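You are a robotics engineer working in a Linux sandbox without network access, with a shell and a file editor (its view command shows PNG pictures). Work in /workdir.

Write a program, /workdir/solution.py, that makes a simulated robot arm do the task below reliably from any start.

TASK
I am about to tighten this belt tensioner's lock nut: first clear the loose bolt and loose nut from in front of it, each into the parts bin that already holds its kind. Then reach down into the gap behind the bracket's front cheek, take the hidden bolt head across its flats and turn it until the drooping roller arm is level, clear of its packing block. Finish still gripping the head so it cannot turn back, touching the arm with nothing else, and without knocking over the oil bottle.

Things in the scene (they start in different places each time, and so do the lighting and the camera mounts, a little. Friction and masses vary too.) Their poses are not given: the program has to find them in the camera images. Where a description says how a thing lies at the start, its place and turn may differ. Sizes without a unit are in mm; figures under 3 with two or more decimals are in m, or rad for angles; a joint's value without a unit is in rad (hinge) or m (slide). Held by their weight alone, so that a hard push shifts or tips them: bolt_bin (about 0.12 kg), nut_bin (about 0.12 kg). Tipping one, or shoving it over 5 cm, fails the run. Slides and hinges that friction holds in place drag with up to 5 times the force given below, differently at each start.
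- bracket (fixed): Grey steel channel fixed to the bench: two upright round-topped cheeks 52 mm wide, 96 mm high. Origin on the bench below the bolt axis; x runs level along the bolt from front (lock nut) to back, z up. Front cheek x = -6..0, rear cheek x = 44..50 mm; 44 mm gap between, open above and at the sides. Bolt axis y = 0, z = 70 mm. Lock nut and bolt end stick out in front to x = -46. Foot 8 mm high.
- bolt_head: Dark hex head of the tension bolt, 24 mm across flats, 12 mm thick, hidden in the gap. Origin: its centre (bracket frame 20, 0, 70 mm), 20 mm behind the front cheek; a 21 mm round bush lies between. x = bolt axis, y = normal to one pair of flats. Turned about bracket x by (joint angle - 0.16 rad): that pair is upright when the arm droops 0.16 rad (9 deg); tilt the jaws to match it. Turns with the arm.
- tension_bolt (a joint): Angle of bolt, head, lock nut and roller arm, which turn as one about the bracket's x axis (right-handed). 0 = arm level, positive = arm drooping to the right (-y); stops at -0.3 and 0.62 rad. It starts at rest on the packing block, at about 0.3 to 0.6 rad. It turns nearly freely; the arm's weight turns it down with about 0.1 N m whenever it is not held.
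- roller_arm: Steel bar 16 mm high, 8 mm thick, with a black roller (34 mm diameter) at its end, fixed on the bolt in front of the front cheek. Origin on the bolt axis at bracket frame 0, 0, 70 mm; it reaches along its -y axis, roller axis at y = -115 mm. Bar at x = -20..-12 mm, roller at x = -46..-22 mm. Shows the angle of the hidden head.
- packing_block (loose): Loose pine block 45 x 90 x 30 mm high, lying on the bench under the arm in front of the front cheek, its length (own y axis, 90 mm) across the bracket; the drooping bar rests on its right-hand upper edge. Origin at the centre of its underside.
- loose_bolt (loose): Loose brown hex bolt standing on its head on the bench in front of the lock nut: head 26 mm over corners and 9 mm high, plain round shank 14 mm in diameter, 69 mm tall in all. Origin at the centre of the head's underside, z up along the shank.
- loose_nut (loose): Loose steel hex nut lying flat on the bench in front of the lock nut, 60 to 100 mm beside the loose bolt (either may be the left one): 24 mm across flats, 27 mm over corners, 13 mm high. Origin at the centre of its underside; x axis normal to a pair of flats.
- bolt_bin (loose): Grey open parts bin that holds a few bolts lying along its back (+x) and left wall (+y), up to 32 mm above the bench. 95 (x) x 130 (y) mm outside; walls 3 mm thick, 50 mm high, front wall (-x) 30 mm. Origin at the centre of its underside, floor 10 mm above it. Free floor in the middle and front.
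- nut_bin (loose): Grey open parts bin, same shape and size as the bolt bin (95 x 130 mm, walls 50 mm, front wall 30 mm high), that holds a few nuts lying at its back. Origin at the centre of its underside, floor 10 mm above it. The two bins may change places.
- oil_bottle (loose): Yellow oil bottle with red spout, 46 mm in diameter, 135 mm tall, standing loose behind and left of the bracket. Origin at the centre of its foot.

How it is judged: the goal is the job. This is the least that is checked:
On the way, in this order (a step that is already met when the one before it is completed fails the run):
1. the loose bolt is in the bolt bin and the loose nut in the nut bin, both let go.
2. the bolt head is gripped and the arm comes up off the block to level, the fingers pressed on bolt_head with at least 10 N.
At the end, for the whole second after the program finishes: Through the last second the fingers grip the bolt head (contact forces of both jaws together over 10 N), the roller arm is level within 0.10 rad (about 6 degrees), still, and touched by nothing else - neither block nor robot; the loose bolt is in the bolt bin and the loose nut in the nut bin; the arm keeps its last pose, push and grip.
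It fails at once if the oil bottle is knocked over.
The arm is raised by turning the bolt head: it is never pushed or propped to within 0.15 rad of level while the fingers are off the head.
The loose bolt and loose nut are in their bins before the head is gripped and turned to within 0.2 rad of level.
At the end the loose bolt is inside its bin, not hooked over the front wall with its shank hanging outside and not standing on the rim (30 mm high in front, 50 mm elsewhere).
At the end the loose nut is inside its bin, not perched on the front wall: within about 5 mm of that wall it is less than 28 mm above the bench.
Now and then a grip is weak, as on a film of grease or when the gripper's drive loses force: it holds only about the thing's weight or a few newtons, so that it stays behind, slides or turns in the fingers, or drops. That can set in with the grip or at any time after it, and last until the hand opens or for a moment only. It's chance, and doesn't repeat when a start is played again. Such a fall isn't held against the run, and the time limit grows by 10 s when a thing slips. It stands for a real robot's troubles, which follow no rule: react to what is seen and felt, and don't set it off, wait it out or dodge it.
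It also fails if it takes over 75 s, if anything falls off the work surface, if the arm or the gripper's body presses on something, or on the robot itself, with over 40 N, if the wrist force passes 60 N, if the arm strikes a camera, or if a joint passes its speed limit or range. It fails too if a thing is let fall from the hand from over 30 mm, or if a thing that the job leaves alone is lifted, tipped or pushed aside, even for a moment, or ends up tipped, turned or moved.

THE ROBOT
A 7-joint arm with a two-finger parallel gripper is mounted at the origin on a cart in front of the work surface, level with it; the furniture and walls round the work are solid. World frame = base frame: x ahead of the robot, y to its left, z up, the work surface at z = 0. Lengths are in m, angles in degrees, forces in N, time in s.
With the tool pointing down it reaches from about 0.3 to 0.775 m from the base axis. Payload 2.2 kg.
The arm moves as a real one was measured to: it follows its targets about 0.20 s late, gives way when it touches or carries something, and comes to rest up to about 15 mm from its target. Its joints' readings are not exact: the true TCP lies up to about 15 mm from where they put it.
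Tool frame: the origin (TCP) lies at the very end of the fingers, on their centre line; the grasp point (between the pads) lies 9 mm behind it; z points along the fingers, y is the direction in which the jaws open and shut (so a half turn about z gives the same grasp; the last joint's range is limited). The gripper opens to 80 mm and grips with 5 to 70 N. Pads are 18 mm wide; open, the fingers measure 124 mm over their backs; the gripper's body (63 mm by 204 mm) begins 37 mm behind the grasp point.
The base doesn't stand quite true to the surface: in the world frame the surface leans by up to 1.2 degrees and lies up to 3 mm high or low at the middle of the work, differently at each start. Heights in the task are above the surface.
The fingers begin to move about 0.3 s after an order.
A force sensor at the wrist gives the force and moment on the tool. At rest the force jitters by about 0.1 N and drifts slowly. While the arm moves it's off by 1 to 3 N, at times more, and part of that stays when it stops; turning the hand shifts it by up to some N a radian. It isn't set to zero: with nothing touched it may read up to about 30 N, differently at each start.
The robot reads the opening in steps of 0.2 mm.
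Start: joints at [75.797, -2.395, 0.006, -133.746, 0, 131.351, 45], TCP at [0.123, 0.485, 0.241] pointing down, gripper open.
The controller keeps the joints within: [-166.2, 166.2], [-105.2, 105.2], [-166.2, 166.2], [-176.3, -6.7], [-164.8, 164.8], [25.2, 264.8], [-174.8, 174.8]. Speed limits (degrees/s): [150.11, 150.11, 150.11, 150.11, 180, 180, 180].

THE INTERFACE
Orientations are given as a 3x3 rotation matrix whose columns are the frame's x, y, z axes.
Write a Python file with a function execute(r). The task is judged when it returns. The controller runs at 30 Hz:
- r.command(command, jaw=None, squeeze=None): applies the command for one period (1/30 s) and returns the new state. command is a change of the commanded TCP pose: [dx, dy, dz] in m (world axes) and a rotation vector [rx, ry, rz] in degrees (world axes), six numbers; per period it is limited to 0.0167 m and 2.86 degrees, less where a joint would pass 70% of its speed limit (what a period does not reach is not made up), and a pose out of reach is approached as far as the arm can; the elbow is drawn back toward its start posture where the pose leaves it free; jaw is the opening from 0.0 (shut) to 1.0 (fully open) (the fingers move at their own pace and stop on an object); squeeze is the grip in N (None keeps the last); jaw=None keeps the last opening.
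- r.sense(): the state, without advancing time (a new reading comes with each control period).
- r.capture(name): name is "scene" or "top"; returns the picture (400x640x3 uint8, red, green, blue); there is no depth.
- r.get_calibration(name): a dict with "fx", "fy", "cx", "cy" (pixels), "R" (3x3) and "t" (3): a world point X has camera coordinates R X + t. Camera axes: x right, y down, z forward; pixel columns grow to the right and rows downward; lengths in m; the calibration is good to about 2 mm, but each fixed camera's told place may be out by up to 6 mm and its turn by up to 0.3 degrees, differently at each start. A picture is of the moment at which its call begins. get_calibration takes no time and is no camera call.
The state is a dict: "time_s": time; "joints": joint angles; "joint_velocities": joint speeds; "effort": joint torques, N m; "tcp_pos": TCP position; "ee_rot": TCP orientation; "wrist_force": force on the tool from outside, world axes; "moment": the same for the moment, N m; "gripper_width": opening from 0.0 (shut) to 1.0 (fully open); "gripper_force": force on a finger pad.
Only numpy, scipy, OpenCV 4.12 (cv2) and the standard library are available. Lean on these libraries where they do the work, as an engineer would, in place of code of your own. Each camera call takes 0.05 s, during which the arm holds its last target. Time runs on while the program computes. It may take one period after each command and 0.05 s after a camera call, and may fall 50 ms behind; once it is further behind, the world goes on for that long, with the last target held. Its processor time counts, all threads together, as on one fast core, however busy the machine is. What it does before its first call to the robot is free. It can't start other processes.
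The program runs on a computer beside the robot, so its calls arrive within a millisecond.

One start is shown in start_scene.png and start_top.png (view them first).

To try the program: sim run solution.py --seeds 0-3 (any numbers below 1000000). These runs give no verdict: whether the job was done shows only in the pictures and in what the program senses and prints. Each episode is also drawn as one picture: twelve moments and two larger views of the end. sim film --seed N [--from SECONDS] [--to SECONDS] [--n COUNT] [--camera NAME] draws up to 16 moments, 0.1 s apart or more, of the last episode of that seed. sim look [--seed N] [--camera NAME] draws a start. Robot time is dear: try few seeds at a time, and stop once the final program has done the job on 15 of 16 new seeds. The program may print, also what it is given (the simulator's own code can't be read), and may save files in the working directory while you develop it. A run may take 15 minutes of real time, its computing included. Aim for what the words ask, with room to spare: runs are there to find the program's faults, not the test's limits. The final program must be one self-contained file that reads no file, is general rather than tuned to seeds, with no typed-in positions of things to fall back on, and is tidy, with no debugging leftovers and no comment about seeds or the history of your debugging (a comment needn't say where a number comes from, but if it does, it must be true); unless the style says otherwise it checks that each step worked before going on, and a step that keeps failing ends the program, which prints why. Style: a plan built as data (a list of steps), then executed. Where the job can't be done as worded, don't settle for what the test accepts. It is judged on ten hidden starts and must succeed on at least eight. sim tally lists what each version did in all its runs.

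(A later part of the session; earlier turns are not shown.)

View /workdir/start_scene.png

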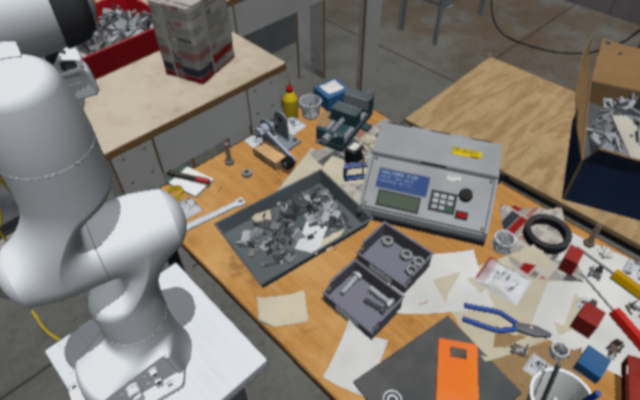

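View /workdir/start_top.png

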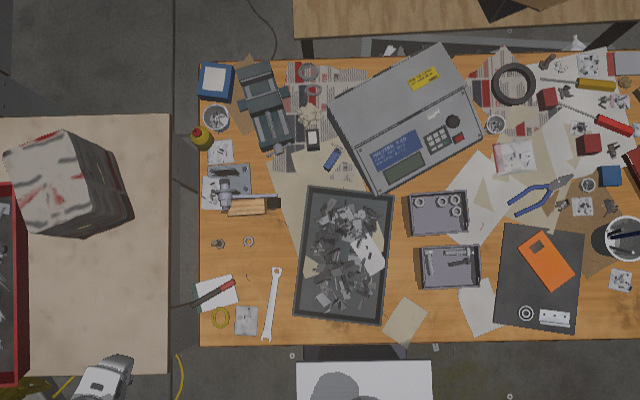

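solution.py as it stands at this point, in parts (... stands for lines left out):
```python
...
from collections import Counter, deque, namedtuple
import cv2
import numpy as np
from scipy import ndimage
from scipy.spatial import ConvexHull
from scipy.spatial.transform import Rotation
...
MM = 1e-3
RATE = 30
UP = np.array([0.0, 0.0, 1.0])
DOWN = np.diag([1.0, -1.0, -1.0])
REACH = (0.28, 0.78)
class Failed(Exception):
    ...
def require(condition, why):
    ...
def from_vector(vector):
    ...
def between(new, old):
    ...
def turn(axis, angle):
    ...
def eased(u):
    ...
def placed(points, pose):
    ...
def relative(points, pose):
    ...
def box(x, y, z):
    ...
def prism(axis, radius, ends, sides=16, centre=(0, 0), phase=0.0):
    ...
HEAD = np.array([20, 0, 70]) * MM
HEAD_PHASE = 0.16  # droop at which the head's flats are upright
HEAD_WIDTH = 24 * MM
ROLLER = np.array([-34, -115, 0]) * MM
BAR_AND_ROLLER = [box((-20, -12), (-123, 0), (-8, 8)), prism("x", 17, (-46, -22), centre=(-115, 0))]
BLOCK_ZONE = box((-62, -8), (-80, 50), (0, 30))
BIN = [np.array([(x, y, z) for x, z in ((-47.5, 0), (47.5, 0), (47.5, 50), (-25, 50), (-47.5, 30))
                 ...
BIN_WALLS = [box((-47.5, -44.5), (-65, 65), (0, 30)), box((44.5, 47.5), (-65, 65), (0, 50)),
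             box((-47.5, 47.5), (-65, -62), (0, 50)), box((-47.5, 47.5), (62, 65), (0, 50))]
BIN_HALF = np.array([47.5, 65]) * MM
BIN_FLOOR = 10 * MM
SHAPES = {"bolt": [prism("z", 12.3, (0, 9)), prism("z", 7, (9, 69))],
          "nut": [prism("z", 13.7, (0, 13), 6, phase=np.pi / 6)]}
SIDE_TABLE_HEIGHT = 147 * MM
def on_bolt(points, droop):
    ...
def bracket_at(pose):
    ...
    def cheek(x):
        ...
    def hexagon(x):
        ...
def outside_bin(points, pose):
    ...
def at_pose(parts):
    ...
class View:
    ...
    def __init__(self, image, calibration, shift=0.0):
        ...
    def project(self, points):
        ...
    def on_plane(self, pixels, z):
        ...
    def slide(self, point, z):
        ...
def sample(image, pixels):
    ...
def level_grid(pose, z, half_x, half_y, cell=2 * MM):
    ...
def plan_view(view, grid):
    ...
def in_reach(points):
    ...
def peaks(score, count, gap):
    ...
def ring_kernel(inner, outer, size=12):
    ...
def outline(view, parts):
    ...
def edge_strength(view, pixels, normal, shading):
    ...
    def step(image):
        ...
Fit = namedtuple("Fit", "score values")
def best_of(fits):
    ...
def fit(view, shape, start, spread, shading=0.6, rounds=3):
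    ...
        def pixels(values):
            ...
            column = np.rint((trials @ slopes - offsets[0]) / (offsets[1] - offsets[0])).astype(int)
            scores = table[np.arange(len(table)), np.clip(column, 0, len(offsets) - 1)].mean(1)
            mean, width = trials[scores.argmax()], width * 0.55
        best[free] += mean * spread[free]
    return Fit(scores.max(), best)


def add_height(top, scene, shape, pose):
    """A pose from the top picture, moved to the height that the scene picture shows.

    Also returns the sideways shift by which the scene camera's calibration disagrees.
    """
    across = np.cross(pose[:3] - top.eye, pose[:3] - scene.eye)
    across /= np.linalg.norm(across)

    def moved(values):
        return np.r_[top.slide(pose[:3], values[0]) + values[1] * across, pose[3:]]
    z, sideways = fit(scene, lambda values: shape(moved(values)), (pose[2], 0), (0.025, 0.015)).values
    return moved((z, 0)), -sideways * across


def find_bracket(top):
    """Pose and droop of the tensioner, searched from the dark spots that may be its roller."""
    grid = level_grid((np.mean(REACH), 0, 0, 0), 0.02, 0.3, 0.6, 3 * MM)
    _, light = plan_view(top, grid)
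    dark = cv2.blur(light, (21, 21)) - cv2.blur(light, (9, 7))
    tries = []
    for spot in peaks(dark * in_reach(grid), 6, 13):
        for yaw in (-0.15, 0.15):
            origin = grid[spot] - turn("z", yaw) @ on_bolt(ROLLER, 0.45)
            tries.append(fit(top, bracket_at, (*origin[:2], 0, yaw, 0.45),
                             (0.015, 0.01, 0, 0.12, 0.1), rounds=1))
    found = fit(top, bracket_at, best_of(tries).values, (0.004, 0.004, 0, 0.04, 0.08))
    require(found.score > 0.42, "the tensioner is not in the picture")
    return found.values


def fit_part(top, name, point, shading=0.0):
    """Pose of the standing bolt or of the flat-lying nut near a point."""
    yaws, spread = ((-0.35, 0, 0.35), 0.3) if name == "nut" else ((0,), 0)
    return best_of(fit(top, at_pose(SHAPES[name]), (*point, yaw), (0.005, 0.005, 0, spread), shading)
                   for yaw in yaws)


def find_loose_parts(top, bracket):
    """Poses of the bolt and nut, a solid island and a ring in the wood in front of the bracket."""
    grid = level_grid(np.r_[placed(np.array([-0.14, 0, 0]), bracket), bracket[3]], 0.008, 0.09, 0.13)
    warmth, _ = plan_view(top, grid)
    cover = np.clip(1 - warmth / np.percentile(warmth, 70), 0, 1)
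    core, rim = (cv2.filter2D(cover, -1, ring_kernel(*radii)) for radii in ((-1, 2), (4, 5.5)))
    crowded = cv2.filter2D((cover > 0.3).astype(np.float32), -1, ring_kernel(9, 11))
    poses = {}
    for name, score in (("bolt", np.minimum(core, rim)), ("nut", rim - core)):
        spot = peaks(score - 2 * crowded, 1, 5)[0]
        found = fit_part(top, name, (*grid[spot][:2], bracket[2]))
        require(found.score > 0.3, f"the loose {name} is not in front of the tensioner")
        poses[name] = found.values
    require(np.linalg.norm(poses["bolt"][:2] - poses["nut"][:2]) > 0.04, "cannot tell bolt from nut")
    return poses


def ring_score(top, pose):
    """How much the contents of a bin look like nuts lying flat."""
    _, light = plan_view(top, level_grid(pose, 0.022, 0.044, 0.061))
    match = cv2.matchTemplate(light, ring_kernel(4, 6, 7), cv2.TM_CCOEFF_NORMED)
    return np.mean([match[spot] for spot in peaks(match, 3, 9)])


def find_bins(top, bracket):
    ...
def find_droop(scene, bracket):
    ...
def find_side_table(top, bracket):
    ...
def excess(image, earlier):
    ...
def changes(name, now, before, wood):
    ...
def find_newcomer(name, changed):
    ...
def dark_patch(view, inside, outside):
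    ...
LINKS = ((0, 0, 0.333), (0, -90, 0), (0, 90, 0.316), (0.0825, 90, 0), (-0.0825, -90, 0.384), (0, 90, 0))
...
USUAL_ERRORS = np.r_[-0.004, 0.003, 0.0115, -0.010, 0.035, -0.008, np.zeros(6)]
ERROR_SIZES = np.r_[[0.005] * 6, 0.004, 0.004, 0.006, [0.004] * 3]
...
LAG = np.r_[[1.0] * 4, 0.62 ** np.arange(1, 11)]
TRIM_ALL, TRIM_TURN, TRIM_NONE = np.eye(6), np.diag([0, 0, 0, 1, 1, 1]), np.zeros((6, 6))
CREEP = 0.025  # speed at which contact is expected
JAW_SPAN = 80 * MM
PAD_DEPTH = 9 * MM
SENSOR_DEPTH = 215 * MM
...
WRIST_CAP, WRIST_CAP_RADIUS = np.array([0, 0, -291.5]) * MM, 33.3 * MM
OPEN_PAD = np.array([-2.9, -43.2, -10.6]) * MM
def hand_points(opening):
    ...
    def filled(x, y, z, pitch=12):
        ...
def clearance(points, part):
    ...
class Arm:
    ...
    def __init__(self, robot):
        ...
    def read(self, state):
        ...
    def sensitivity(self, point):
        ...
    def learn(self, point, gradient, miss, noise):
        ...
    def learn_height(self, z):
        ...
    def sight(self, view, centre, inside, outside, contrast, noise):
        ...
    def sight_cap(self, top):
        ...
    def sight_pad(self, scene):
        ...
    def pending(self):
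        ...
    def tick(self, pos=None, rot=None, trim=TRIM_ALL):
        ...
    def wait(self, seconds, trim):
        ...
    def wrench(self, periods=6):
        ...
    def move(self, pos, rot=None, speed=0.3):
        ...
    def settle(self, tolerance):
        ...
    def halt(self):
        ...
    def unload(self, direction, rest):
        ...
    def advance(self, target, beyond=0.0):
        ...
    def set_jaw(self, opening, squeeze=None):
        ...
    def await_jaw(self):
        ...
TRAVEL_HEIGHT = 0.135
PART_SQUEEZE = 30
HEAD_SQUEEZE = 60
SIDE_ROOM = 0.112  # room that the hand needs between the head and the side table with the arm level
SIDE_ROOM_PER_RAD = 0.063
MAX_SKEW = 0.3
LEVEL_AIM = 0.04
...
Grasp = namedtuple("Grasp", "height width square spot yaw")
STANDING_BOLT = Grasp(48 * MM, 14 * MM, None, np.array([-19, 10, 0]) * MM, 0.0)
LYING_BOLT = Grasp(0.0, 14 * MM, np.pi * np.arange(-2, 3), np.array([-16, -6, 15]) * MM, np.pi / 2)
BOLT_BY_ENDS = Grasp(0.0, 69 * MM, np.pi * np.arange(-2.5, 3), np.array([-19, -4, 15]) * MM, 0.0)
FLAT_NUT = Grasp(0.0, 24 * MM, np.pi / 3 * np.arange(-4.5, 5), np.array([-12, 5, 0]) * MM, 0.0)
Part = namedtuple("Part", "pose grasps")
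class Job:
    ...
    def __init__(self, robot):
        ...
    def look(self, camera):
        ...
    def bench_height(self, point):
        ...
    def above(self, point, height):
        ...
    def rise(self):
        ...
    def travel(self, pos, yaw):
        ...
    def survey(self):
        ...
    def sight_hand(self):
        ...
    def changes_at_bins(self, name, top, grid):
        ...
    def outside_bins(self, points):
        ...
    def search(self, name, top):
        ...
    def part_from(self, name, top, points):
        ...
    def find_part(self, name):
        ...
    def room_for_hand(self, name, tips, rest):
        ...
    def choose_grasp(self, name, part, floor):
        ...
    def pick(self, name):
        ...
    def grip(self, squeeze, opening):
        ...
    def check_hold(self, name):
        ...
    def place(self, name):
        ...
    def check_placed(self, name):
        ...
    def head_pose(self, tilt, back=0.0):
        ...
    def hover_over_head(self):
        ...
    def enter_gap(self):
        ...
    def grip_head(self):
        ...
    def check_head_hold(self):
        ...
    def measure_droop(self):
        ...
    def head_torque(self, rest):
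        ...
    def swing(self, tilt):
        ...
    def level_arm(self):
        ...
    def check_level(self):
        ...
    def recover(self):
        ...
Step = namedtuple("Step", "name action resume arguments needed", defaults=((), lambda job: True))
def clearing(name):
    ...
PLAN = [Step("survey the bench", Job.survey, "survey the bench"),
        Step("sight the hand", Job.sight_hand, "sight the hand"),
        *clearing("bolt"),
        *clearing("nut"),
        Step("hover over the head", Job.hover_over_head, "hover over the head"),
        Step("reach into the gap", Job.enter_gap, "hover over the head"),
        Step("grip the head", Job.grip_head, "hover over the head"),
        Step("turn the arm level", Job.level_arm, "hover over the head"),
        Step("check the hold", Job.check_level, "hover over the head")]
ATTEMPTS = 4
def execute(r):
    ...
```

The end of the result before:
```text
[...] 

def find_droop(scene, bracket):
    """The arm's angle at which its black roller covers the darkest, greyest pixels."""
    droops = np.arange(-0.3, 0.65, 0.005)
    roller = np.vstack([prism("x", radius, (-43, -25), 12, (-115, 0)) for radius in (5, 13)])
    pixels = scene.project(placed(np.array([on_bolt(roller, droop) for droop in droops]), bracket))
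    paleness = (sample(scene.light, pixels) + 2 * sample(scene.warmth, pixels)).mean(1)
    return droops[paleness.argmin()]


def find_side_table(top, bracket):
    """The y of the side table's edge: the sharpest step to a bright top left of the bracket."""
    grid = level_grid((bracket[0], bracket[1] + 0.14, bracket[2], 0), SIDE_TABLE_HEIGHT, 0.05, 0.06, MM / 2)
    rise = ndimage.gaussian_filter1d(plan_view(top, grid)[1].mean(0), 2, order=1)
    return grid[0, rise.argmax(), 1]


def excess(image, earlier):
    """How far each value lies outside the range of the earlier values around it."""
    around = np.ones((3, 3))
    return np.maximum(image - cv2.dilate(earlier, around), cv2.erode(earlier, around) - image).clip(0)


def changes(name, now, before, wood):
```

```bash
cd /workdir && sim run dev.py --seeds 105-106 2>&1 | cut -c1-200; cat grab.py; cat t6.py | head -60
```

```text
seed 105: ran (24.72 s, 0.5 s of it while the program computed)
  peaks (forces smoothed over 0.04 s; joint_speed as a share of its limit): {'wrist_N': 10.55, 'joint_speed': 0.49}
  printed:
    0.0 survey the bench
       bracket [ 0.5563  0.329  -0.0016  0.0097  0.4033] gap 0.1013 slope [0.0009 0.0041]
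    0.0 sight the hand
          patch 0.79      learn (True, array([-4.75, -3.25]), 'off', array([-3.4168,  6.4158, -2.9302]))
          patch 0.66      learn (True, array([-0.75,  3.  ]), 'off', array([-5.6482,  6.4531, -9.7643]))
    2.7 pick up the bolt
          choose_grasp (0.048, 0.014, 0.034, -40.0, array([ 0.3256,  0.3204, -0.0016,  0.    ]))
          advance (False, 'off target', array([ 0.1006,  0.0391, -0.7705]))
          grip (0.4, 0.0, 'err', array([ 0.2919,  0.6055, -0.0977]))
    7.0 s: 'pick up the bolt' failed: the fingers missed the bolt
    7.0 find the bolt
          newcomer 33 of 41
    11.8 pick up the bolt
          choose_grasp (0.0, 0.014, 0.05, 60.0, array([ 0.3282,  0.3254, -0.0018,  1.4033]))
          advance (True, 'off target', array([ 0.0133,  0.2804, 12.3849]))
    15.9 s: 'pick up the bolt' failed: something stops the hand above the bolt
    15.9 pick up the bolt
          choose_grasp (0.0, 0.014, 0.026, 85.0, array([ 0.3282,  0.3254, -0.0018,  1.4033]))
          advance (True, 'off target', array([ 2.6267,  0.3385, 27.2108]))
    19.1 s: 'pick up the bolt' failed: something stops the hand above the bolt
    19.1 pick up the bolt
          choose_grasp (0.0, 0.014, 0.05, 60.0, array([ 0.3282,  0.3254, -0.0018,  1.4033]))
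          advance (True, 'off target', array([ 0.4769, -0.2993, 12.5629]))
    23.3 s: 'pick up the bolt' failed: something stops the hand above the bolt
    Giving up: the job is not done.
    /workdir/data/r_224149577.pkl
seed 106: ran (54.8 s, 0.53 s of it while the program computed)
  peaks (forces smoothed over 0.04 s; joint_speed as a share of its limit): {'wrist_N': 12.41, 'joint_speed': 0.57}
  printed:
    0.0 survey the bench
       bracket [0.5746 0.2544 0.0208 0.0482 0.5681] gap 0.1545 slope [0.0067 0.0216]
    0.0 sight the hand
          patch 0.82      learn (True, array([2.75 , 0.875]), 'off', array([-10.1682,  -2.2179,  -8.193 ]))
          patch 0.82      learn (True, array([ 0.125, -2.875]), 'off', array([-9.1572, -2.4337, -1.1188]))
    3.4 pick up the bolt
          choose_grasp (0.048, 0.014, 0.034, 0.0, array([0.4443, 0.2047, 0.0208, 0.    ]))
          advance (False, 'off target', array([ 0.1615,  0.1227, -0.8678]))
          grip (12.5, 30.0, 'err', array([ 0.3674,  0.5953, -0.0438]))
    7.8 put the bolt in its bin
          patch 0.85      learn (True, array([-1.75 , -0.125]), 'off', array([-3.8051,  4.749 , -5.726 ]))
          advance (True, 'off target', array([ 1.2203, -0.4809,  1.1658]))
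    14.1 check the bolt
          newcomer 120 of 120
    16.3 pick up the nut
          choose_grasp (0.0, 0.024, 0.044, -5.0, array([0.4402, 0.2888, 0.0208, 0.3046]))
          advance (False, 'off target', array([  0.2094,   0.068 , -16.3047]))
          grip (23.9, 31.6, 'err', array([ 0.88  ,  4.8111, -0.1754]))
    22.1 put the nut in its bin
          patch 0.83      learn (True, array([ 0.25 , -0.125]), 'off', array([-4.0518,  3.5652, -5.3364]))
          advance (False, 'off target', array([  0.4962,  -0.3119, -14.4561]))
    29.1 check the nut
          newcomer 135 of 208
    31.0 hover over the head
          patch 0.77      learn (True, array([0.5, 0.5]), 'off', array([-6.9077,  3.2005, -2.3359]))
    34.8 reach into the gap
          advance (False, 'off target', array([ 0.0979,  0.4686, -1.0507]))
    37.0 grip the head
          grip (20.4, 51.4, 'err', array([ 1.8434, -2.3518, -1.4232]))
    37.8 s: 'grip the head' failed: the fingers are not on the head
    38.4 hover over the head
          patch 0.74      learn (True, array([0.125, 0.5  ]), 'off', array([-6.9457,  3.4126, -3.6148]))
    39.9 reach into the gap
          advance (False, 'off target', array([ 0.1635,  0.3086, -0.6549]))
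    42.2 grip the head
          grip (18.3, 52.0, 'err', array([ 1.6234, -3.6021, -1.0952]))
    43.0 s: 'grip the head' failed: the fingers are not on the head
    43.6 hover over the head
          patch 0.75      learn (True, array([-0.25,  0.25]), 'off', array([-6.9836,  3.514 , -3.8932]))
    45.1 reach into the gap
          advance (False, 'off target', array([ 0.1696,  0.5329, -1.2386]))
    47.4 grip the head
          grip (18.7, 52.0, 'err', array([ 1.4459, -3.3624, -0.9984]))
    48.2 s: 'grip the head' failed: the fingers are not on the head
    48.8 hover over the head
          patch 0.76      learn (True, array([0.  , 0.25]), 'off', array([-7.0164,  3.5743, -4.0838]))
    50.3 reach into the gap
          advance (False, 'off target', array([ 0.1745,  0.3933, -0.9664]))
    52.6 grip the head
          grip (18.3, 52.1, 'err', array([ 1.2112, -3.3863, -1.2338]))
    53.4 s: 'grip the head' failed: the fingers are not on the head
    Giving up: the job is not done.
    /workdir/data/r_224195056.pkl
seed 105 drawn, picture: /workdir/pics/film_58_105.png
seed 106 drawn, picture: /workdir/pics/film_58_106.png
2 run
import numpy as np, pickle, os, time
def execute(r):
    d={'state':r.sense()}
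    for n in('scene','top'):
        d[n]=r.capture(n); d[n+'_cal']=r.get_calibration(n)
    d['top2']=r.capture('top'); d['scene2']=r.capture('scene')
    k=len(os.listdir('/workdir/data'))
    pickle.dump(d,open('/workdir/data/g_%d.pkl'%time.time_ns(),'wb'))
from geo import D
from solution import *
import pickle
e=[]
for d in D:
    top=View(d['top'],d['top_cal']);b,sh=add_height(top,View(d['scene'],d['scene_cal']),bracket_at,find_bracket(top))
    e.append(find_droop(View(d['scene'],d['scene_cal'],sh),b)-b[4])
print(np.round(e,3),np.mean(e),np.std(e))
L=pickle.load(open('data/r_221377924.pkl','rb'))
for s in L['shots']:
    if s['cam']=='scene': z=s['rot'][:,2];print(s['step'],find_droop(View(s['im'],s['cal'],L['job']['scene_shift']),L['job']['bracket']).round(3),(np.arctan2(z[1],-z[2])+.16).round(3))
```

```bash
cd /workdir && cat geo.py; cat > u1.py <<'E'
from solution import *
import pickle,glob
np.set_printoptions(precision=4,suppress=True,linewidth=200)
def starts():
    D=[]
    for f in sorted(glob.glob('data/g_*.pkl')):
        d=pickle.load(open(f,'rb')); d['name']=f[-12:-4]; D.append(d)
    for f in ['data/r_223987622.pkl','data/r_224149577.pkl','data/r_224195056.pkl']:
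        L=pickle.load(open(f,'rb')); a,b=L['shots'][:2]
        D.append(dict(top=a['im'],top_cal=a['cal'],scene=b['im'],scene_cal=b['cal'],name=f[-13:-4]))
    return D
if __name__=='__main__':
    D=starts()
    for d in D:
        top,scene=View(d['top'],d['top_cal']),View(d['scene'],d['scene_cal'])
        b,sh=add_height(top,scene,bracket_at,find_bracket(top))
        bins={n:add_height(top,scene,at_pose(BIN),p) for n,p in find_bins(top,b).items()}
        P=find_loose_parts(top,b)
        print(d['name'],b,(sh*1e3).round(1),'binz',[round(v[0][2]*1e3,1) for v in bins.values()],[(v[1]*1e3).round(1) for v in bins.values()],{n:(relative(p[:3],b)[:2]*1e3).round() for n,p in P.items()})
    ims=[]
    for d in D[-2:]:
        ims.append(np.hstack([cv2.resize(d['top'][100:340,120:330,::-1],None,fx=3,fy=3,interpolation=cv2.INTER_CUBIC),cv2.resize(d['scene'][60:300,120:330,::-1],None,fx=3,fy=3,interpolation=cv2.INTER_CUBIC)]))
    cv2.imwrite('m.png',np.vstack(ims))
E
python3 u1.py
```

View /workdir/m.png

```text
import pickle,glob,cv2,numpy as np
D=[pickle.load(open(f,'rb')) for f in sorted(glob.glob('/workdir/data/g_*.pkl'))]
def ray(c,uv):
    d=c['R'].T@np.array([(uv[0]-c['cx'])/c['fx'],(uv[1]-c['cy'])/c['fy'],1]);return -c['R'].T@c['t'],d/np.linalg.norm(d)
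def plane(c,uv,z):
    o,d=ray(c,uv);return o+d*(z-o[2])/d[2]
def tri(d,a,b):
    A=np.zeros((3,3));B=np.zeros(3)
    for n,uv in(('top',a),('scene',b)):
        o,v=ray(d[n+'_cal'],uv);P=np.eye(3)-np.outer(v,v);A+=P;B+=P@o
    return np.linalg.solve(A,B)
def proj(c,X):
    p=np.asarray(X)@c['R'].T+c['t'];return np.stack([c['fx']*p[...,0]/p[...,2]+c['cx'],c['fy']*p[...,1]/p[...,2]+c['cy']],-1)
88353713 [0.5407 0.322  0.0007 0.1202 0.4559] [-7.2  5.2  0.2] binz [np.float64(4.5), np.float64(1.6)] [array([-8.1,  7. , -1.3]), array([-6.5,  6.1, -1.7])] {'bolt': array([-134.,   43.]), 'nut': array([-119.,  -44.])}
55935884 [ 0.5312  0.2859  0.008  -0.1435  0.4917] [ 2.7 -1.9 -0. ] binz [np.float64(0.1), np.float64(-0.0)] [array([ 2.6, -2.2,  0.4]), array([ 2.4, -2.3,  0.7])] {'bolt': array([-135.,  -39.]), 'nut': array([-117.,   42.])}
04184065 [0.5532 0.2986 0.0004 0.1133 0.4165] [ 2.7 -2.   0. ] binz [np.float64(2.1), np.float64(2.3)] [array([ 3.7, -3.6,  1.1]), array([ 2.8, -2.6,  0.6])] {'bolt': array([-123.,  -40.]), 'nut': array([-133.,   35.])}
26823565 [ 0.5511  0.3215  0.0029 -0.0223  0.492 ] [ 7.1 -5.2 -0. ] binz [np.float64(-1.7), np.float64(-2.5)] [array([ 6.1, -5.9,  1.8]), array([ 6.4, -5.7,  1.2])] {'bolt': array([-121.,  -43.]), 'nut': array([-122.,   40.])}
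08845171 [0.5321 0.2881 0.0053 0.0079 0.4542] [-0.5  0.4 -0. ] binz [np.float64(-0.5), np.float64(-0.9)] [array([-1.1,  1. , -0.2]), array([-2.2,  2.2, -0.6])] {'bolt': array([-114.,   41.]), 'nut': array([-115.,  -35.])}
95316402 [0.5602 0.2876 0.0065 0.0204 0.4583] [ 0.6 -0.4  0. ] binz [np.float64(8.9), np.float64(8.4)] [array([-2.4,  2.3, -0.7]), array([-2.9,  2.6, -0.5])] {'bolt': array([-123.,   44.]), 'nut': array([-119.,  -34.])}
16198486 [ 0.5416  0.2752  0.0111 -0.0296  0.4498] [ 1.2 -0.9 -0. ] binz [np.float64(14.7), np.float64(18.7)] [array([ 1.9, -1.9,  0.5]), array([ 0.3, -0.2,  0. ])] {'bolt': array([-133.,   31.]), 'nut': array([-115.,  -37.])}
99704213 [0.536  0.2905 0.0071 0.1995 0.4576] [-3.2  2.4 -0. ] binz [np.float64(12.8), np.float64(9.3)] [array([-4. ,  3.7, -0.9]), array([-0.7,  0.7, -0.3])] {'bolt': array([-125.,   35.]), 'nut': array([-131.,  -36.])}
56460039 [ 0.527   0.2857  0.0031 -0.1268  0.4951] [ 2.6 -2.  -0. ] binz [np.float64(-5.6), np.float64(-5.4)] [array([ 4.2, -3.9,  0.9]), array([ 3.8, -3.9,  1.3])] {'bolt': array([-126.,   34.]), 'nut': array([-126.,  -42.])}
19413049 [0.5802 0.276  0.0014 0.1282 0.5054] [ 7.5 -5.8  0.3] binz [np.float64(2.7), np.float64(2.0)] [array([ 4.7, -4.2,  0.9]), array([ 4.8, -4.8,  1.4])] {'bolt': array([-119.,  -35.]), 'nut': array([-127.,   37.])}
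44898291 [ 0.5577  0.2734  0.0134 -0.0276  0.4375] [-1.3  1.  -0. ] binz [np.float64(9.1), np.float64(8.3)] [array([-1.1,  1.1, -0.3]), array([-0.1,  0.1, -0. ])] {'bolt': array([-120.,  -36.]), 'nut': array([-115.,   44.])}
77286012 [ 0.508   0.2821 -0.0041 -0.128   0.5084] [-0.5  0.4 -0. ] binz [np.float64(0.2), np.float64(1.6)] [array([-0.7,  0.6, -0.1]), array([ 0.5, -0.5,  0.1])] {'bolt': array([-130.,  -48.]), 'nut': array([-123.,   35.])}
68754564 [ 0.5356  0.3064 -0.0038 -0.0175  0.4309] [-2.8  2.  -0.1] binz [np.float64(2.0), np.float64(-2.0)] [array([-3.6,  3.4, -1.2]), array([-4.1,  3.5, -0.9])] {'bolt': array([-131.,  -43.]), 'nut': array([-118.,   31.])}
76632341 [ 0.5782  0.3054 -0.0011 -0.0272  0.484 ] [ 1.9 -1.4 -0. ] binz [np.float64(-2.8), np.float64(0.0)] [array([ 3.1, -2.8,  0.6]), array([ 2. , -2. ,  0.6])] {'bolt': array([-128.,  -38.]), 'nut': array([-117.,   34.])}
90189690 [0.558  0.2898 0.005  0.1051 0.4631] [-0.7  0.5 -0. ] binz [np.float64(6.7), np.float64(5.5)] [array([ 0.7, -0.7,  0.2]), array([-0.3,  0.3, -0.1])] {'bolt': array([-119.,  -43.]), 'nut': array([-123.,   41.])}
84862917 [ 0.5546  0.2957 -0.0007  0.0016  0.4307] [-5.3  4.1 -0. ] binz [np.float64(-12.0), np.float64(-11.6)] [array([-0.4,  0.5, -0.1]), array([-2. ,  1.9, -0.4])] {'bolt': array([-116.,  -47.]), 'nut': array([-115.,   46.])}
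45107179 [0.5369 0.2868 0.0092 0.0456 0.4161] [-3.3  2.4 -0. ] binz [np.float64(7.3), np.float64(4.9)] [array([-3.3,  3.1, -0.9]), array([-4.7,  4. , -0.8])] {'bolt': array([-115.,  -38.]), 'nut': array([-135.,   34.])}
84021111 [0.5438 0.2896 0.0132 0.0364 0.4032] [-1.   0.7 -0. ] binz [np.float64(23.3), np.float64(19.1)] [array([ 0.2, -0.1,  0. ]), array([ 0.8, -0.7,  0.2])] {'bolt': array([-227.,   22.]), 'nut': array([-118.,   33.])}
63619882 [0.5296 0.3278 0.0011 0.0154 0.4659] [-4.9  3.4 -0.1] binz [np.float64(-5.0), np.float64(-8.5)] [array([-4.2,  4.1, -1.5]), array([-3.8,  3.3, -0.8])] {'bolt': array([-133.,   36.]), 'nut': array([-116.,  -36.])}
41789757 [ 0.5422  0.3159 -0.0098 -0.0621  0.5019] [ 4.6 -3.2  0. ] binz [np.float64(-16.4), np.float64(-15.6)] [array([ 4. , -3.4,  0.8]), array([ 3.5, -3.3,  1.1])] {'bolt': array([-117.,   44.]), 'nut': array([-124.,  -38.])}
223987622 [ 0.5338  0.3285 -0.0018 -0.018   0.46  ] [ 3.7 -2.7 -0.1] binz [np.float64(-10.8), np.float64(-11.8)] [array([ 4.3, -4.3,  1.3]), array([ 3.8, -3.4,  0.6])] {'bolt': array([-125.,  -34.]), 'nut': array([-130.,   34.])}
224149577 [ 0.5563  0.329  -0.0016  0.0097  0.4033] [ 0.2 -0.2  0. ] binz [np.float64(-4.5), np.float64(-3.3)] [array([-2.5,  2. , -0.4]), array([-2.3,  2.1, -0.7])] {'bolt': array([-231.,   -6.]), 'nut': array([-129.,   39.])}
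224195056 [0.5746 0.2544 0.0208 0.0482 0.5681] [ 1.4 -1.   0.1] binz [np.float64(11.0), np.float64(7.8)] [array([ 0.2, -0.2,  0.1]), array([-0.,  0., -0.])] {'bolt': array([-133.,  -43.]), 'nut': array([-133.,   41.])}
```

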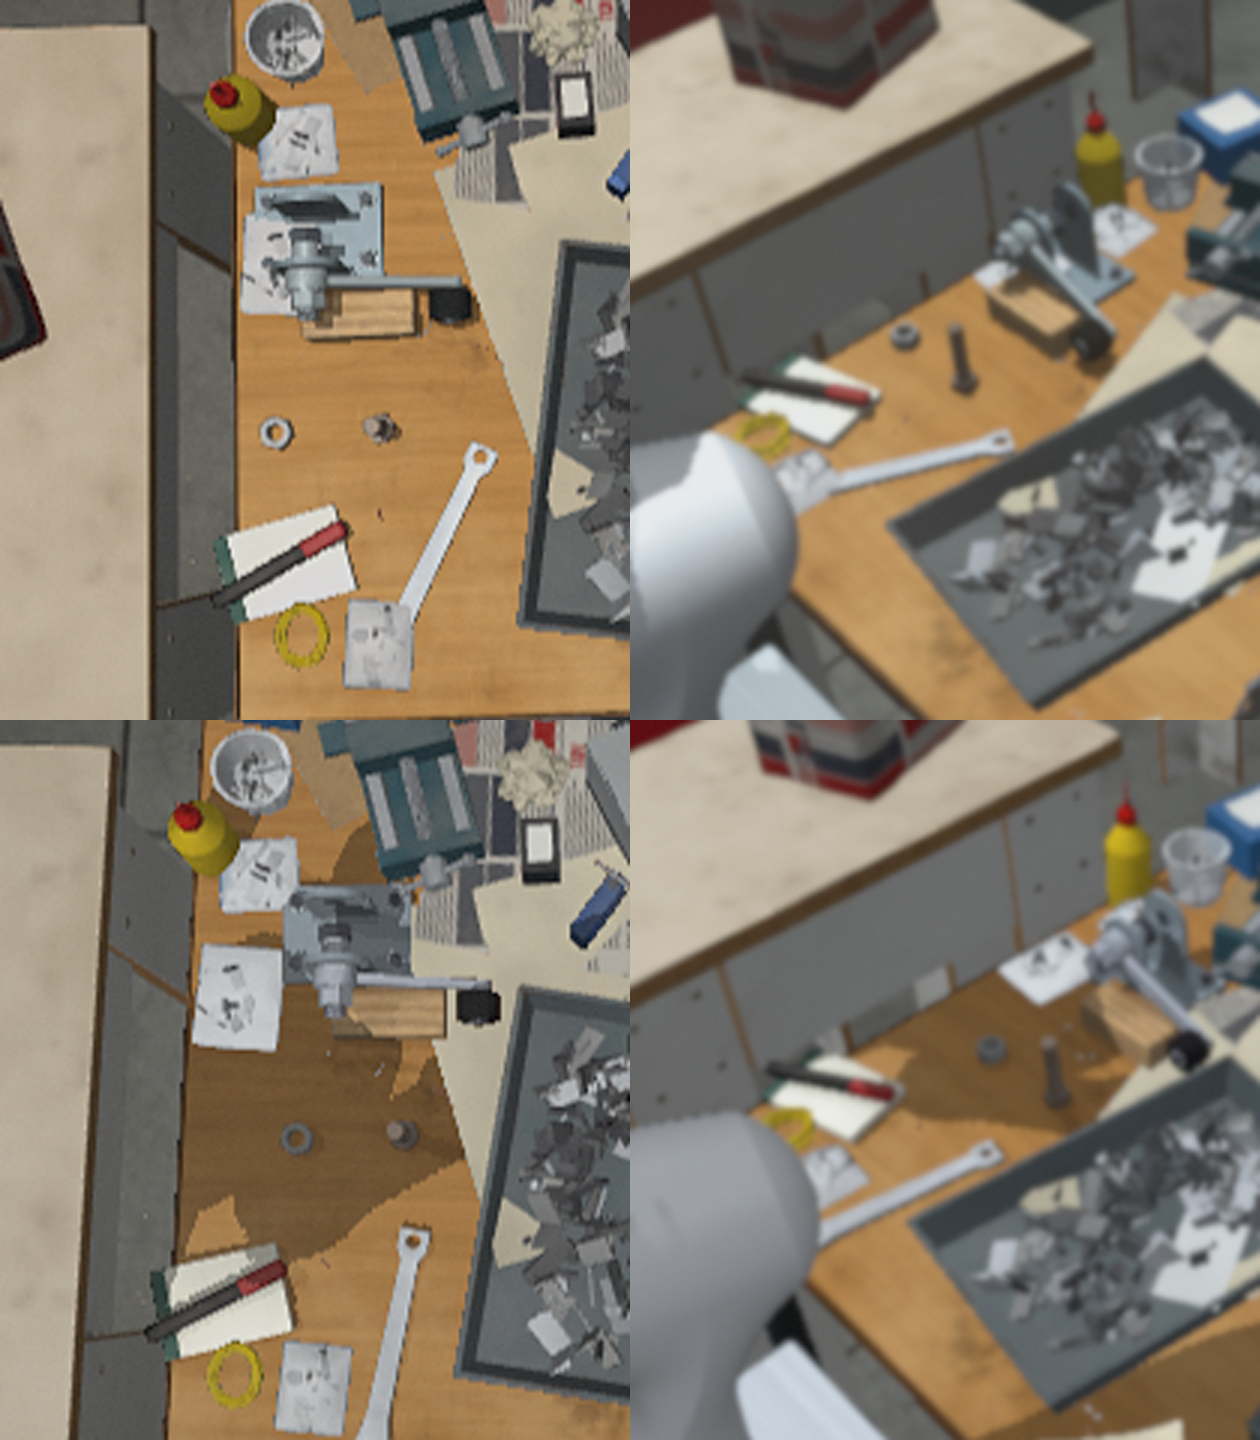

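```bash
cd /workdir && cat > u2.py <<'E'
from u1 import *
L=pickle.load(open('data/r_224195056.pkl','rb'));J=L['job']
def crop(s,parts,c,shift=0.,pts=(),w=45,k=7):
    v=View(s['im'],s['cal'],shift);u=v.project(c).astype(int);x0,y0=u[0]-w,max(u[1]-w,0)
    im=cv2.resize(s['im'][y0:y0+2*w,x0:x0+2*w,::-1],None,fx=k,fy=k,interpolation=cv2.INTER_CUBIC)
    if parts:
        i,j,sh,n=outline(v,parts);C=np.vstack(parts)
        for p in v.project(C[i]+sh*(C[j]-C[i])): cv2.circle(im,tuple(((p-(x0,y0)+.5)*k).astype(int)),1,(0,255,0),-1)
    for p in pts: cv2.circle(im,tuple(((v.project(p)-(x0,y0)+.5)*k).astype(int)),4,(0,0,255),1)
    return im
S=L['shots'];b=J['bracket']
P=find_loose_parts(View(S[0]['im'],S[0]['cal']),b)
parts=bracket_at(b)+sum([at_pose(SHAPES[n])(p) for n,p in P.items()],[])
c=b[:3]+(-.05,-.03,.03)
s=S[3];pad=s['pos']+s['rot']@OPEN_PAD
cv2.imwrite('m.png',np.vstack([np.hstack([crop(S[0],parts,c),crop(S[1],parts,c,J['scene_shift'])]),np.hstack([crop(S[3],None,pad,J['scene_shift'],[pad]),crop(S[-1],None,S[-1]['pos'],J['scene_shift'],[S[-1]['pos']])])]))
for s in L['states']:
    if 19.5<s['time_s']<22.2 and round(s['time_s']*30)%4==0: print(round(s['time_s'],2),s['tcp_pos'],s['pos'],s['wrist_force'])
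E
python3 u2.py
```

View /workdir/m.png

```text
19.6 [0.4483 0.2906 0.0248] [0.4404 0.2886 0.0229] [ 1.2605 -4.2787  1.7372]
19.73 [0.4481 0.2909 0.0215] [0.4403 0.2888 0.0196] [ 1.605  -4.2483  2.3192]
19.87 [0.448  0.2912 0.0182] [0.4401 0.289  0.0164] [ 1.6104 -3.8927  2.4925]
20.0 [0.4479 0.2913 0.0149] [0.4401 0.2892 0.0131] [ 1.6538 -3.5963  2.2035]
20.13 [0.4479 0.2912 0.0117] [0.4401 0.2891 0.0098] [ 1.8019 -4.2606  2.3409]
20.27 [0.448  0.2911 0.0084] [0.4402 0.289  0.0066] [ 1.9963 -3.8904  1.7575]
20.4 [0.4482 0.2911 0.0071] [0.4404 0.2889 0.0045] [-1.2815 -6.1101  9.2416]
20.53 [0.4482 0.291  0.0071] [0.4404 0.2889 0.0045] [-1.0262 -5.8639  9.8404]
20.67 [0.4482 0.2911 0.0071] [0.4404 0.2889 0.0045] [-1.6521 -6.2756 11.0848]
20.8 [0.4482 0.2911 0.0071] [0.4404 0.2889 0.0045] [-1.7147 -6.4372 11.3011]
20.93 [0.4483 0.2914 0.0072] [0.4404 0.2889 0.0045] [ 0.6393 -2.336   4.0181]
21.07 [0.4487 0.2944 0.007 ] [0.4408 0.2914 0.0044] [ 1.7135 -1.8874  4.3037]
21.2 [0.4491 0.296  0.007 ] [0.4413 0.2937 0.0043] [-0.1938 -3.5913  6.9428]
21.33 [0.4491 0.2959 0.007 ] [0.4413 0.2937 0.0043] [-0.4616 -3.8555  7.9354]
21.47 [0.4491 0.2959 0.007 ] [0.4413 0.2937 0.0043] [ 0.3302 -2.6958  4.4308]
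21.6 [0.4513 0.2943 0.0095] [0.4427 0.2927 0.0054] [ 1.608  -2.7604  0.1233]
21.73 [0.4558 0.2937 0.0257] [0.4467 0.2914 0.0171] [ 2.4271 -3.7969  0.9567]
21.87 [0.4615 0.2952 0.0589] [0.452  0.2931 0.0463] [ 2.1475 -3.7663  0.9848]
22.0 [0.4655 0.2959 0.0993] [0.4565 0.2944 0.0859] [ 2.9081 -3.6774  2.8642]
22.13 [0.465  0.2953 0.1338] [0.4571 0.2945 0.1227] [ 1.2338 -3.1111  2.5215]
```

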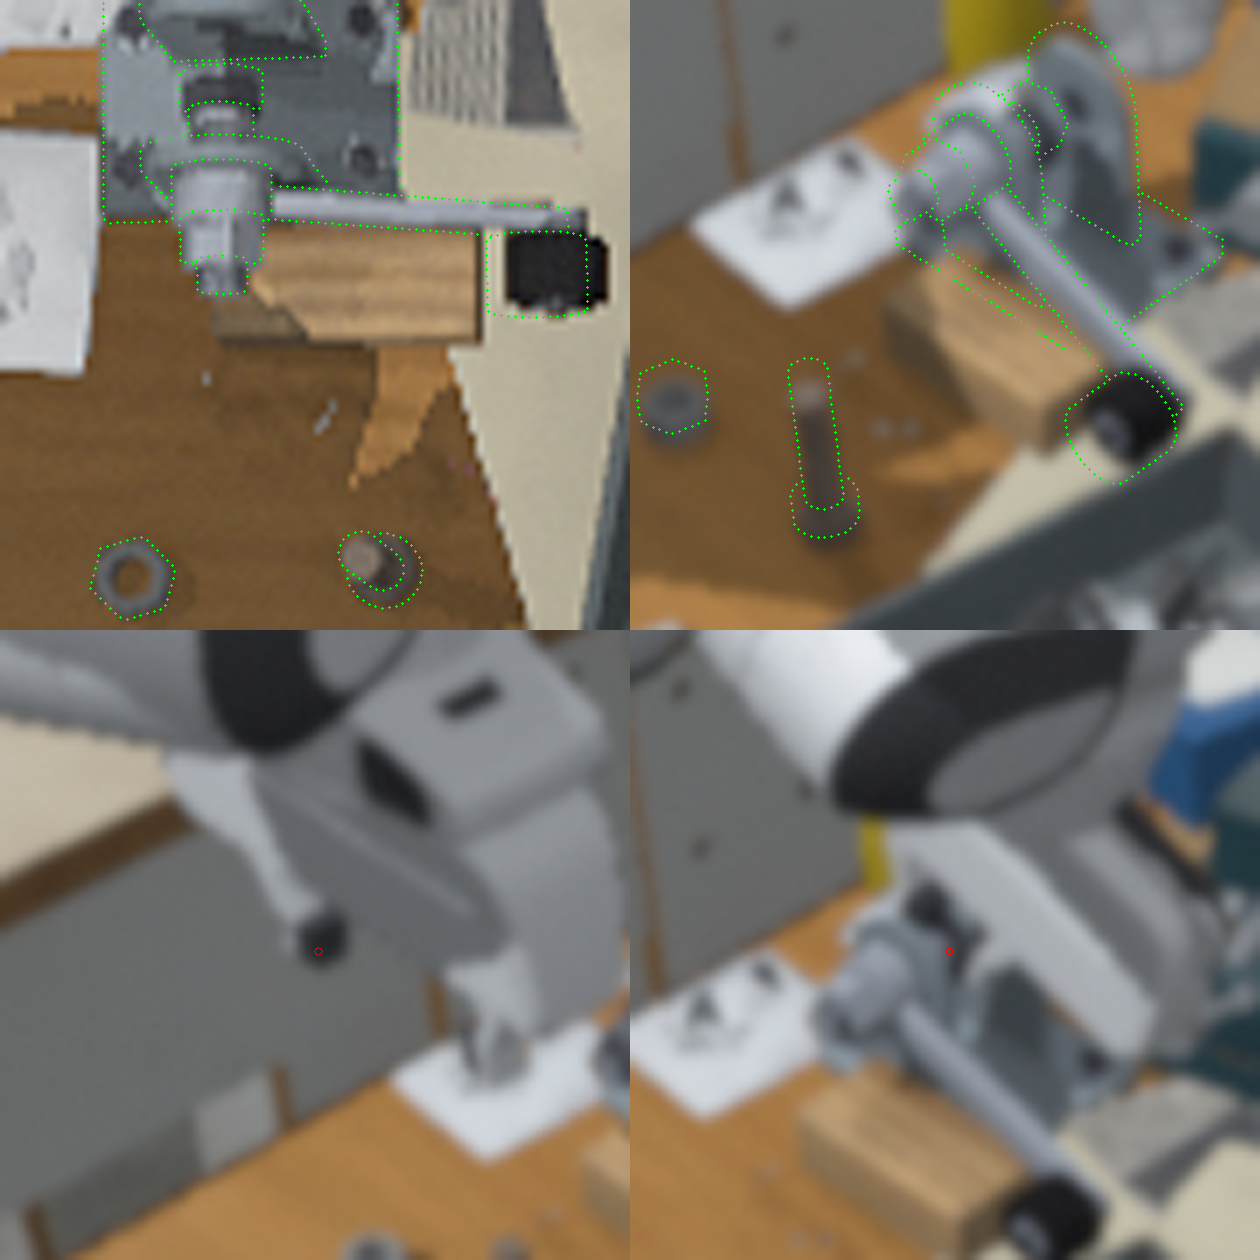

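```bash
cd /workdir && for s in 200-209 210-219 220-229 230-239; do sim run grab.py --seeds $s 2>&1 | tail -1; done; ls data/g_* | wc -l; cp solution.py sol_v14.py
python3 - <<'E'
s=open('solution.py').read()
a=s.index('def add_height(');b=s.index('def find_bracket(')
s=s[:a]+'''def add_height(top, scene, things):
    """Poses from the top picture, moved to the height that the scene picture shows.

    Takes pairs of shape and pose that stand close together, the farthest from the scene camera first.
    Also returns the sideways shift by which the scene camera's calibration disagrees.
    """
    middle = np.mean([pose[:3] for _, pose in things], 0)
    across = np.cross(middle - top.eye, middle - scene.eye)
    across /= np.linalg.norm(across)

    def moved(z, sideways):
        return [np.r_[top.slide(pose[:3], z) + sideways * across, pose[3:]] for _, pose in things]

    def parts(values):
        return [part for (shape, _), pose in zip(things, moved(*values)) for part in shape(pose)]
    z, sideways = best_of(fit(scene, parts, (z, 0), (0.018, 0.015)) for z in (-0.012, 0.012)).values
    return moved(z, 0), -sideways * across


'''+s[b:]
a=s.index('def find_loose_parts(');b=s.index('def ring_score(')
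s=s[:a]+'''def find_loose_parts(top, bracket):
    """Poses of the bolt and nut: a solid island and a ring, side by side in the wood before the bracket."""
    grid = level_grid(np.r_[placed(np.array([-0.13, 0, 0]), bracket), bracket[3]], 0.008, 0.08, 0.13)
    warmth, _ = plan_view(top, grid)
    cover = np.clip(1 - warmth / np.percentile(warmth, 70), 0, 1)
    core, rim = (cv2.filter2D(cover, -1, ring_kernel(*radii)) for radii in ((-1, 2), (4, 5.5)))
    crowded = ndimage.correlate((cover > 0.3).astype(float), ring_kernel(9, 11), mode="constant", cval=1)
    bolts, nuts = ([fit_part(top, name, (*grid[spot][:2], bracket[2])) for spot in peaks(score - 2 * crowded, 2, 9)]
                   for name, score in (("bolt", np.minimum(core, rim)), ("nut", rim - core)))
    pairs = [Fit(bolt.score + nut.score, {"bolt": bolt.values, "nut": nut.values}) for bolt in bolts for nut in nuts]
    return bolts, nuts


'''+s[b:]
open('try.py','w').write(s.replace('try','try'))
E
mv try.py cand.py
cat > u3.py <<'E'
from u1 import starts,np
from cand import *
for d in starts():
    top,scene=View(d['top'],d['top_cal']),View(d['scene'],d['scene_cal'])
    b=find_bracket(top)
    B,N=find_loose_parts(top,b)
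    f=lambda F:' '.join('%.2f %s'%(x.score,(relative(x.values[:3],b)[:2]*1e3).round()) for x in F)
    print(d['name'],'B',f(B),'| N',f(N))
E
python3 u3.py
```

```text
10 run
10 run
10 run
10 run
60
88353713 B 0.53 [-134.   43.] 0.29 [-176.  -97.] | N 0.91 [-119.  -44.] 0.72 [-178.  -95.]
55935884 B 0.55 [-136.  -39.] 0.30 [-152. -108.] | N 0.91 [-118.   42.] 0.72 [-151. -107.]
04184065 B 0.56 [-123.  -40.] 0.31 [-188.  -80.] | N 0.90 [-133.   35.] 0.74 [-187.  -79.]
26823565 B 0.54 [-122.  -43.] 0.25 [-123.   39.] | N 0.89 [-122.   40.] 0.04 [-113.  -84.]
08845171 B 0.55 [-114.   41.] 0.35 [-117.  -38.] | N 0.91 [-115.  -35.] 0.76 [-171.  -86.]
95316402 B 0.56 [-123.   45.] 0.35 [-119.  -35.] | N 0.92 [-119.  -34.] 0.72 [-177.  -95.]
16198486 B 0.50 [-134.   32.] 0.37 [-116.  -39.] | N 0.90 [-116.  -37.] 0.70 [-147. -101.]
99704213 B 0.57 [-125.   35.] 0.39 [-132.  -36.] | N 0.92 [-131.  -36.] 0.75 [-190.  -56.]
56460039 B 0.51 [-127.   34.] 0.34 [-127.  -44.] | N 0.91 [-126.  -42.] 0.75 [-151. -105.]
19413049 B 0.58 [-119.  -35.] 0.34 [-128.   35.] | N 0.92 [-127.   38.] 0.15 [-82. -42.]
44898291 B 0.50 [-121.  -36.] 0.27 [-119.   41.] | N 0.88 [-117.   44.] 0.71 [-194.  -76.]
77286012 B 0.55 [-129.  -48.] 0.30 [-122.   30.] | N 0.88 [-123.   35.] 0.72 [-141. -100.]
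68754564 B 0.53 [-131.  -43.] 0.30 [-117.   27.] | N 0.92 [-118.   31.] 0.74 [-169. -103.]
76632341 B 0.52 [-128.  -39.] 0.26 [-117.   33.] | N 0.89 [-117.   34.] 0.70 [-188. -104.]
90189690 B 0.57 [-120.  -43.] 0.33 [-125.   40.] | N 0.91 [-123.   42.] 0.10 [-79. -46.]
84862917 B 0.52 [-116.  -47.] 0.29 [-115.   46.] | N 0.89 [-115.   46.] 0.72 [-193.  -91.]
45107179 B 0.47 [-116.  -39.] 0.30 [-136.   30.] | N 0.87 [-135.   34.] 0.72 [-173.  -64.]
84021111 B 0.57 [-122.  -35.] 0.35 [-119.   31.] | N 0.92 [-119.   34.] 0.75 [-164.  -79.]
63619882 B 0.53 [-133.   36.] 0.35 [-119.  -38.] | N 0.90 [-116.  -36.] 0.75 [-156. -112.]
41789757 B 0.49 [-115.   44.] 0.31 [-123.  -41.] | N 0.89 [-123.  -38.] 0.72 [-168. -117.]
15590218 B 0.56 [-116.   36.] 0.31 [-183.  -71.] | N 0.91 [-128.  -41.] 0.74 [-182.  -70.]
19522440 B 0.55 [-118.  -43.] 0.29 [-130.   31.] | N 0.92 [-128.   34.] 0.74 [-185.  -84.]
04596536 B 0.56 [-118.   34.] 0.35 [-121.  -48.] | N 0.90 [-118.  -46.] 0.71 [-198. -109.]
59912190 B 0.54 [-117.   38.] 0.37 [-137.  -38.] | N 0.92 [-136.  -37.] 0.73 [-187.  -81.]
05494168 B 0.52 [-133.  -46.] 0.27 [-119.   37.] | N 0.90 [-120.   38.] 0.72 [-168. -103.]
96044896 B 0.49 [-117.   44.] 0.38 [-132.  -36.] | N 0.87 [-132.  -35.] 0.70 [-175.  -91.]
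24384313 B 0.55 [-116.   44.] 0.35 [-177.  -99.] | N 0.89 [-118.  -36.] 0.73 [-179.  -97.]
35559769 B 0.54 [-116.   38.] 0.36 [-126.  -51.] | N 0.91 [-126.  -49.] 0.74 [-173.  -98.]
33753794 B 0.51 [-129.   43.] 0.33 [-130.  -36.] | N 0.89 [-129.  -35.] 0.70 [-184.  -94.]
92990136 B 0.54 [-132.   38.] 0.37 [-131.  -37.] | N 0.91 [-130.  -36.] 0.74 [-200.  -79.]
15091734 B 0.51 [-134.   46.] 0.37 [-128.  -45.] | N 0.90 [-128.  -44.] 0.73 [-191.  -62.]
25984258 B 0.55 [-122.   41.] 0.36 [-123.  -43.] | N 0.90 [-122.  -42.] 0.73 [-195.  -82.]
51218946 B 0.50 [-121.   44.] 0.35 [-180.  -94.] | N 0.87 [-125.  -46.] 0.71 [-180.  -94.]
50567756 B 0.58 [-124.   35.] 0.40 [-117.  -41.] | N 0.92 [-118.  -40.] 0.73 [-181.  -95.]
19907181 B 0.49 [-124.  -43.] 0.31 [-179.  -59.] | N 0.89 [-123.   41.] 0.72 [-181.  -57.]
20203851 B 0.56 [-129.   34.] 0.40 [-123.  -37.] | N 0.92 [-123.  -36.] 0.73 [-202.    6.]
11843747 B 0.58 [-129.  -35.] 0.33 [-119.   31.] | N 0.91 [-117.   34.] 0.13 [-84. -69.]
61545123 B 0.58 [-134.   45.] 0.37 [-119.  -51.] | N 0.91 [-119.  -50.] 0.73 [-191. -108.]
89457482 B 0.57 [-126.   45.] 0.39 [-120.  -39.] | N 0.92 [-118.  -38.] 0.72 [-193.  -43.]
53428226 B 0.50 [-130.   38.] 0.40 [-118.  -48.] | N 0.91 [-118.  -48.] 0.73 [-170.  -20.]
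65368875 B 0.41 [-124.   37.] 0.36 [-136.  -42.] | N 0.87 [-133.  -40.] 0.71 [-177.  -85.]
92488643 B 0.49 [-130.  -43.] 0.33 [-123.   32.] | N 0.87 [-122.   35.] 0.71 [-192.  -61.]
98960574 B 0.49 [-133.   35.] 0.34 [-131.  -39.] | N 0.89 [-129.  -38.] 0.15 [-84. -32.]
32763322 B 0.52 [-126.  -43.] 0.31 [-120.   29.] | N 0.91 [-120.   30.] 0.73 [-199. -104.]
61577736 B 0.55 [-116.   38.] 0.38 [-124.  -43.] | N 0.92 [-124.  -41.] 0.03 [-165.   27.]
95243244 B 0.49 [-125.  -47.] 0.30 [-131.   32.] | N 0.87 [-131.   35.] 0.71 [-185.  -82.]
16767039 B 0.52 [-122.   39.] 0.35 [-133.  -39.] | N 0.90 [-132.  -39.] 0.13 [-90. -60.]
95229894 B 0.47 [-131.   36.] 0.33 [-132.  -45.] | N 0.88 [-130.  -43.] 0.72 [-183.  -77.]
39592765 B 0.51 [-136.  -49.] 0.35 [-178. -103.] | N 0.89 [-116.   39.] 0.73 [-180. -101.]
42973427 B 0.52 [-122.   33.] 0.37 [-121.  -48.] | N 0.90 [-120.  -47.] 0.71 [-199.  -38.]
75394351 B 0.58 [-122.  -38.] 0.33 [-132.   33.] | N 0.92 [-130.   36.] 0.75 [-184. -104.]
63793192 B 0.51 [-132.   37.] 0.31 [-158.  -97.] | N 0.87 [-131.  -36.] 0.71 [-160.  -96.]
41118121 B 0.55 [-127.  -39.] 0.31 [-173.  -66.] | N 0.90 [-118.   35.] 0.73 [-172.  -65.]
48828196 B 0.53 [-127.  -42.] 0.32 [-125.   45.] | N 0.90 [-125.   45.] 0.73 [-173.  -89.]
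61025002 B 0.50 [-123.   45.] 0.33 [-124.  -40.] | N 0.89 [-123.  -37.] 0.72 [-171.  -65.]
56789241 B 0.49 [-133.  -40.] 0.22 [-122.   40.] | N 0.86 [-121.   41.] 0.71 [-170. -109.]
18961422 B 0.54 [-119.   33.] 0.40 [-131.  -47.] | N 0.92 [-131.  -46.] 0.75 [-198.  -80.]
93901282 B 0.56 [-130.  -44.] 0.31 [-127.   43.] | N 0.91 [-124.   46.] 0.72 [-188.  -39.]
32442845 B 0.52 [-127.   38.] 0.31 [-122.  -37.] | N 0.91 [-121.  -35.] 0.73 [-196.  -95.]
66472816 B 0.56 [-126.  -47.] 0.30 [-127.   40.] | N 0.92 [-123.   44.] 0.74 [-160.  -66.]
223987622 B 0.50 [-125.  -34.] 0.27 [-130.   33.] | N 0.85 [-130.   34.] 0.04 [-150.  -52.]
224149577 B 0.55 [-129.  -46.] 0.28 [-132.   35.] | N 0.91 [-129.   38.] 0.02 [-188.  -33.]
224195056 B 0.52 [-135.  -44.] 0.31 [-141.   36.] | N 0.89 [-135.   41.] 0.17 [-75. -16.]
```

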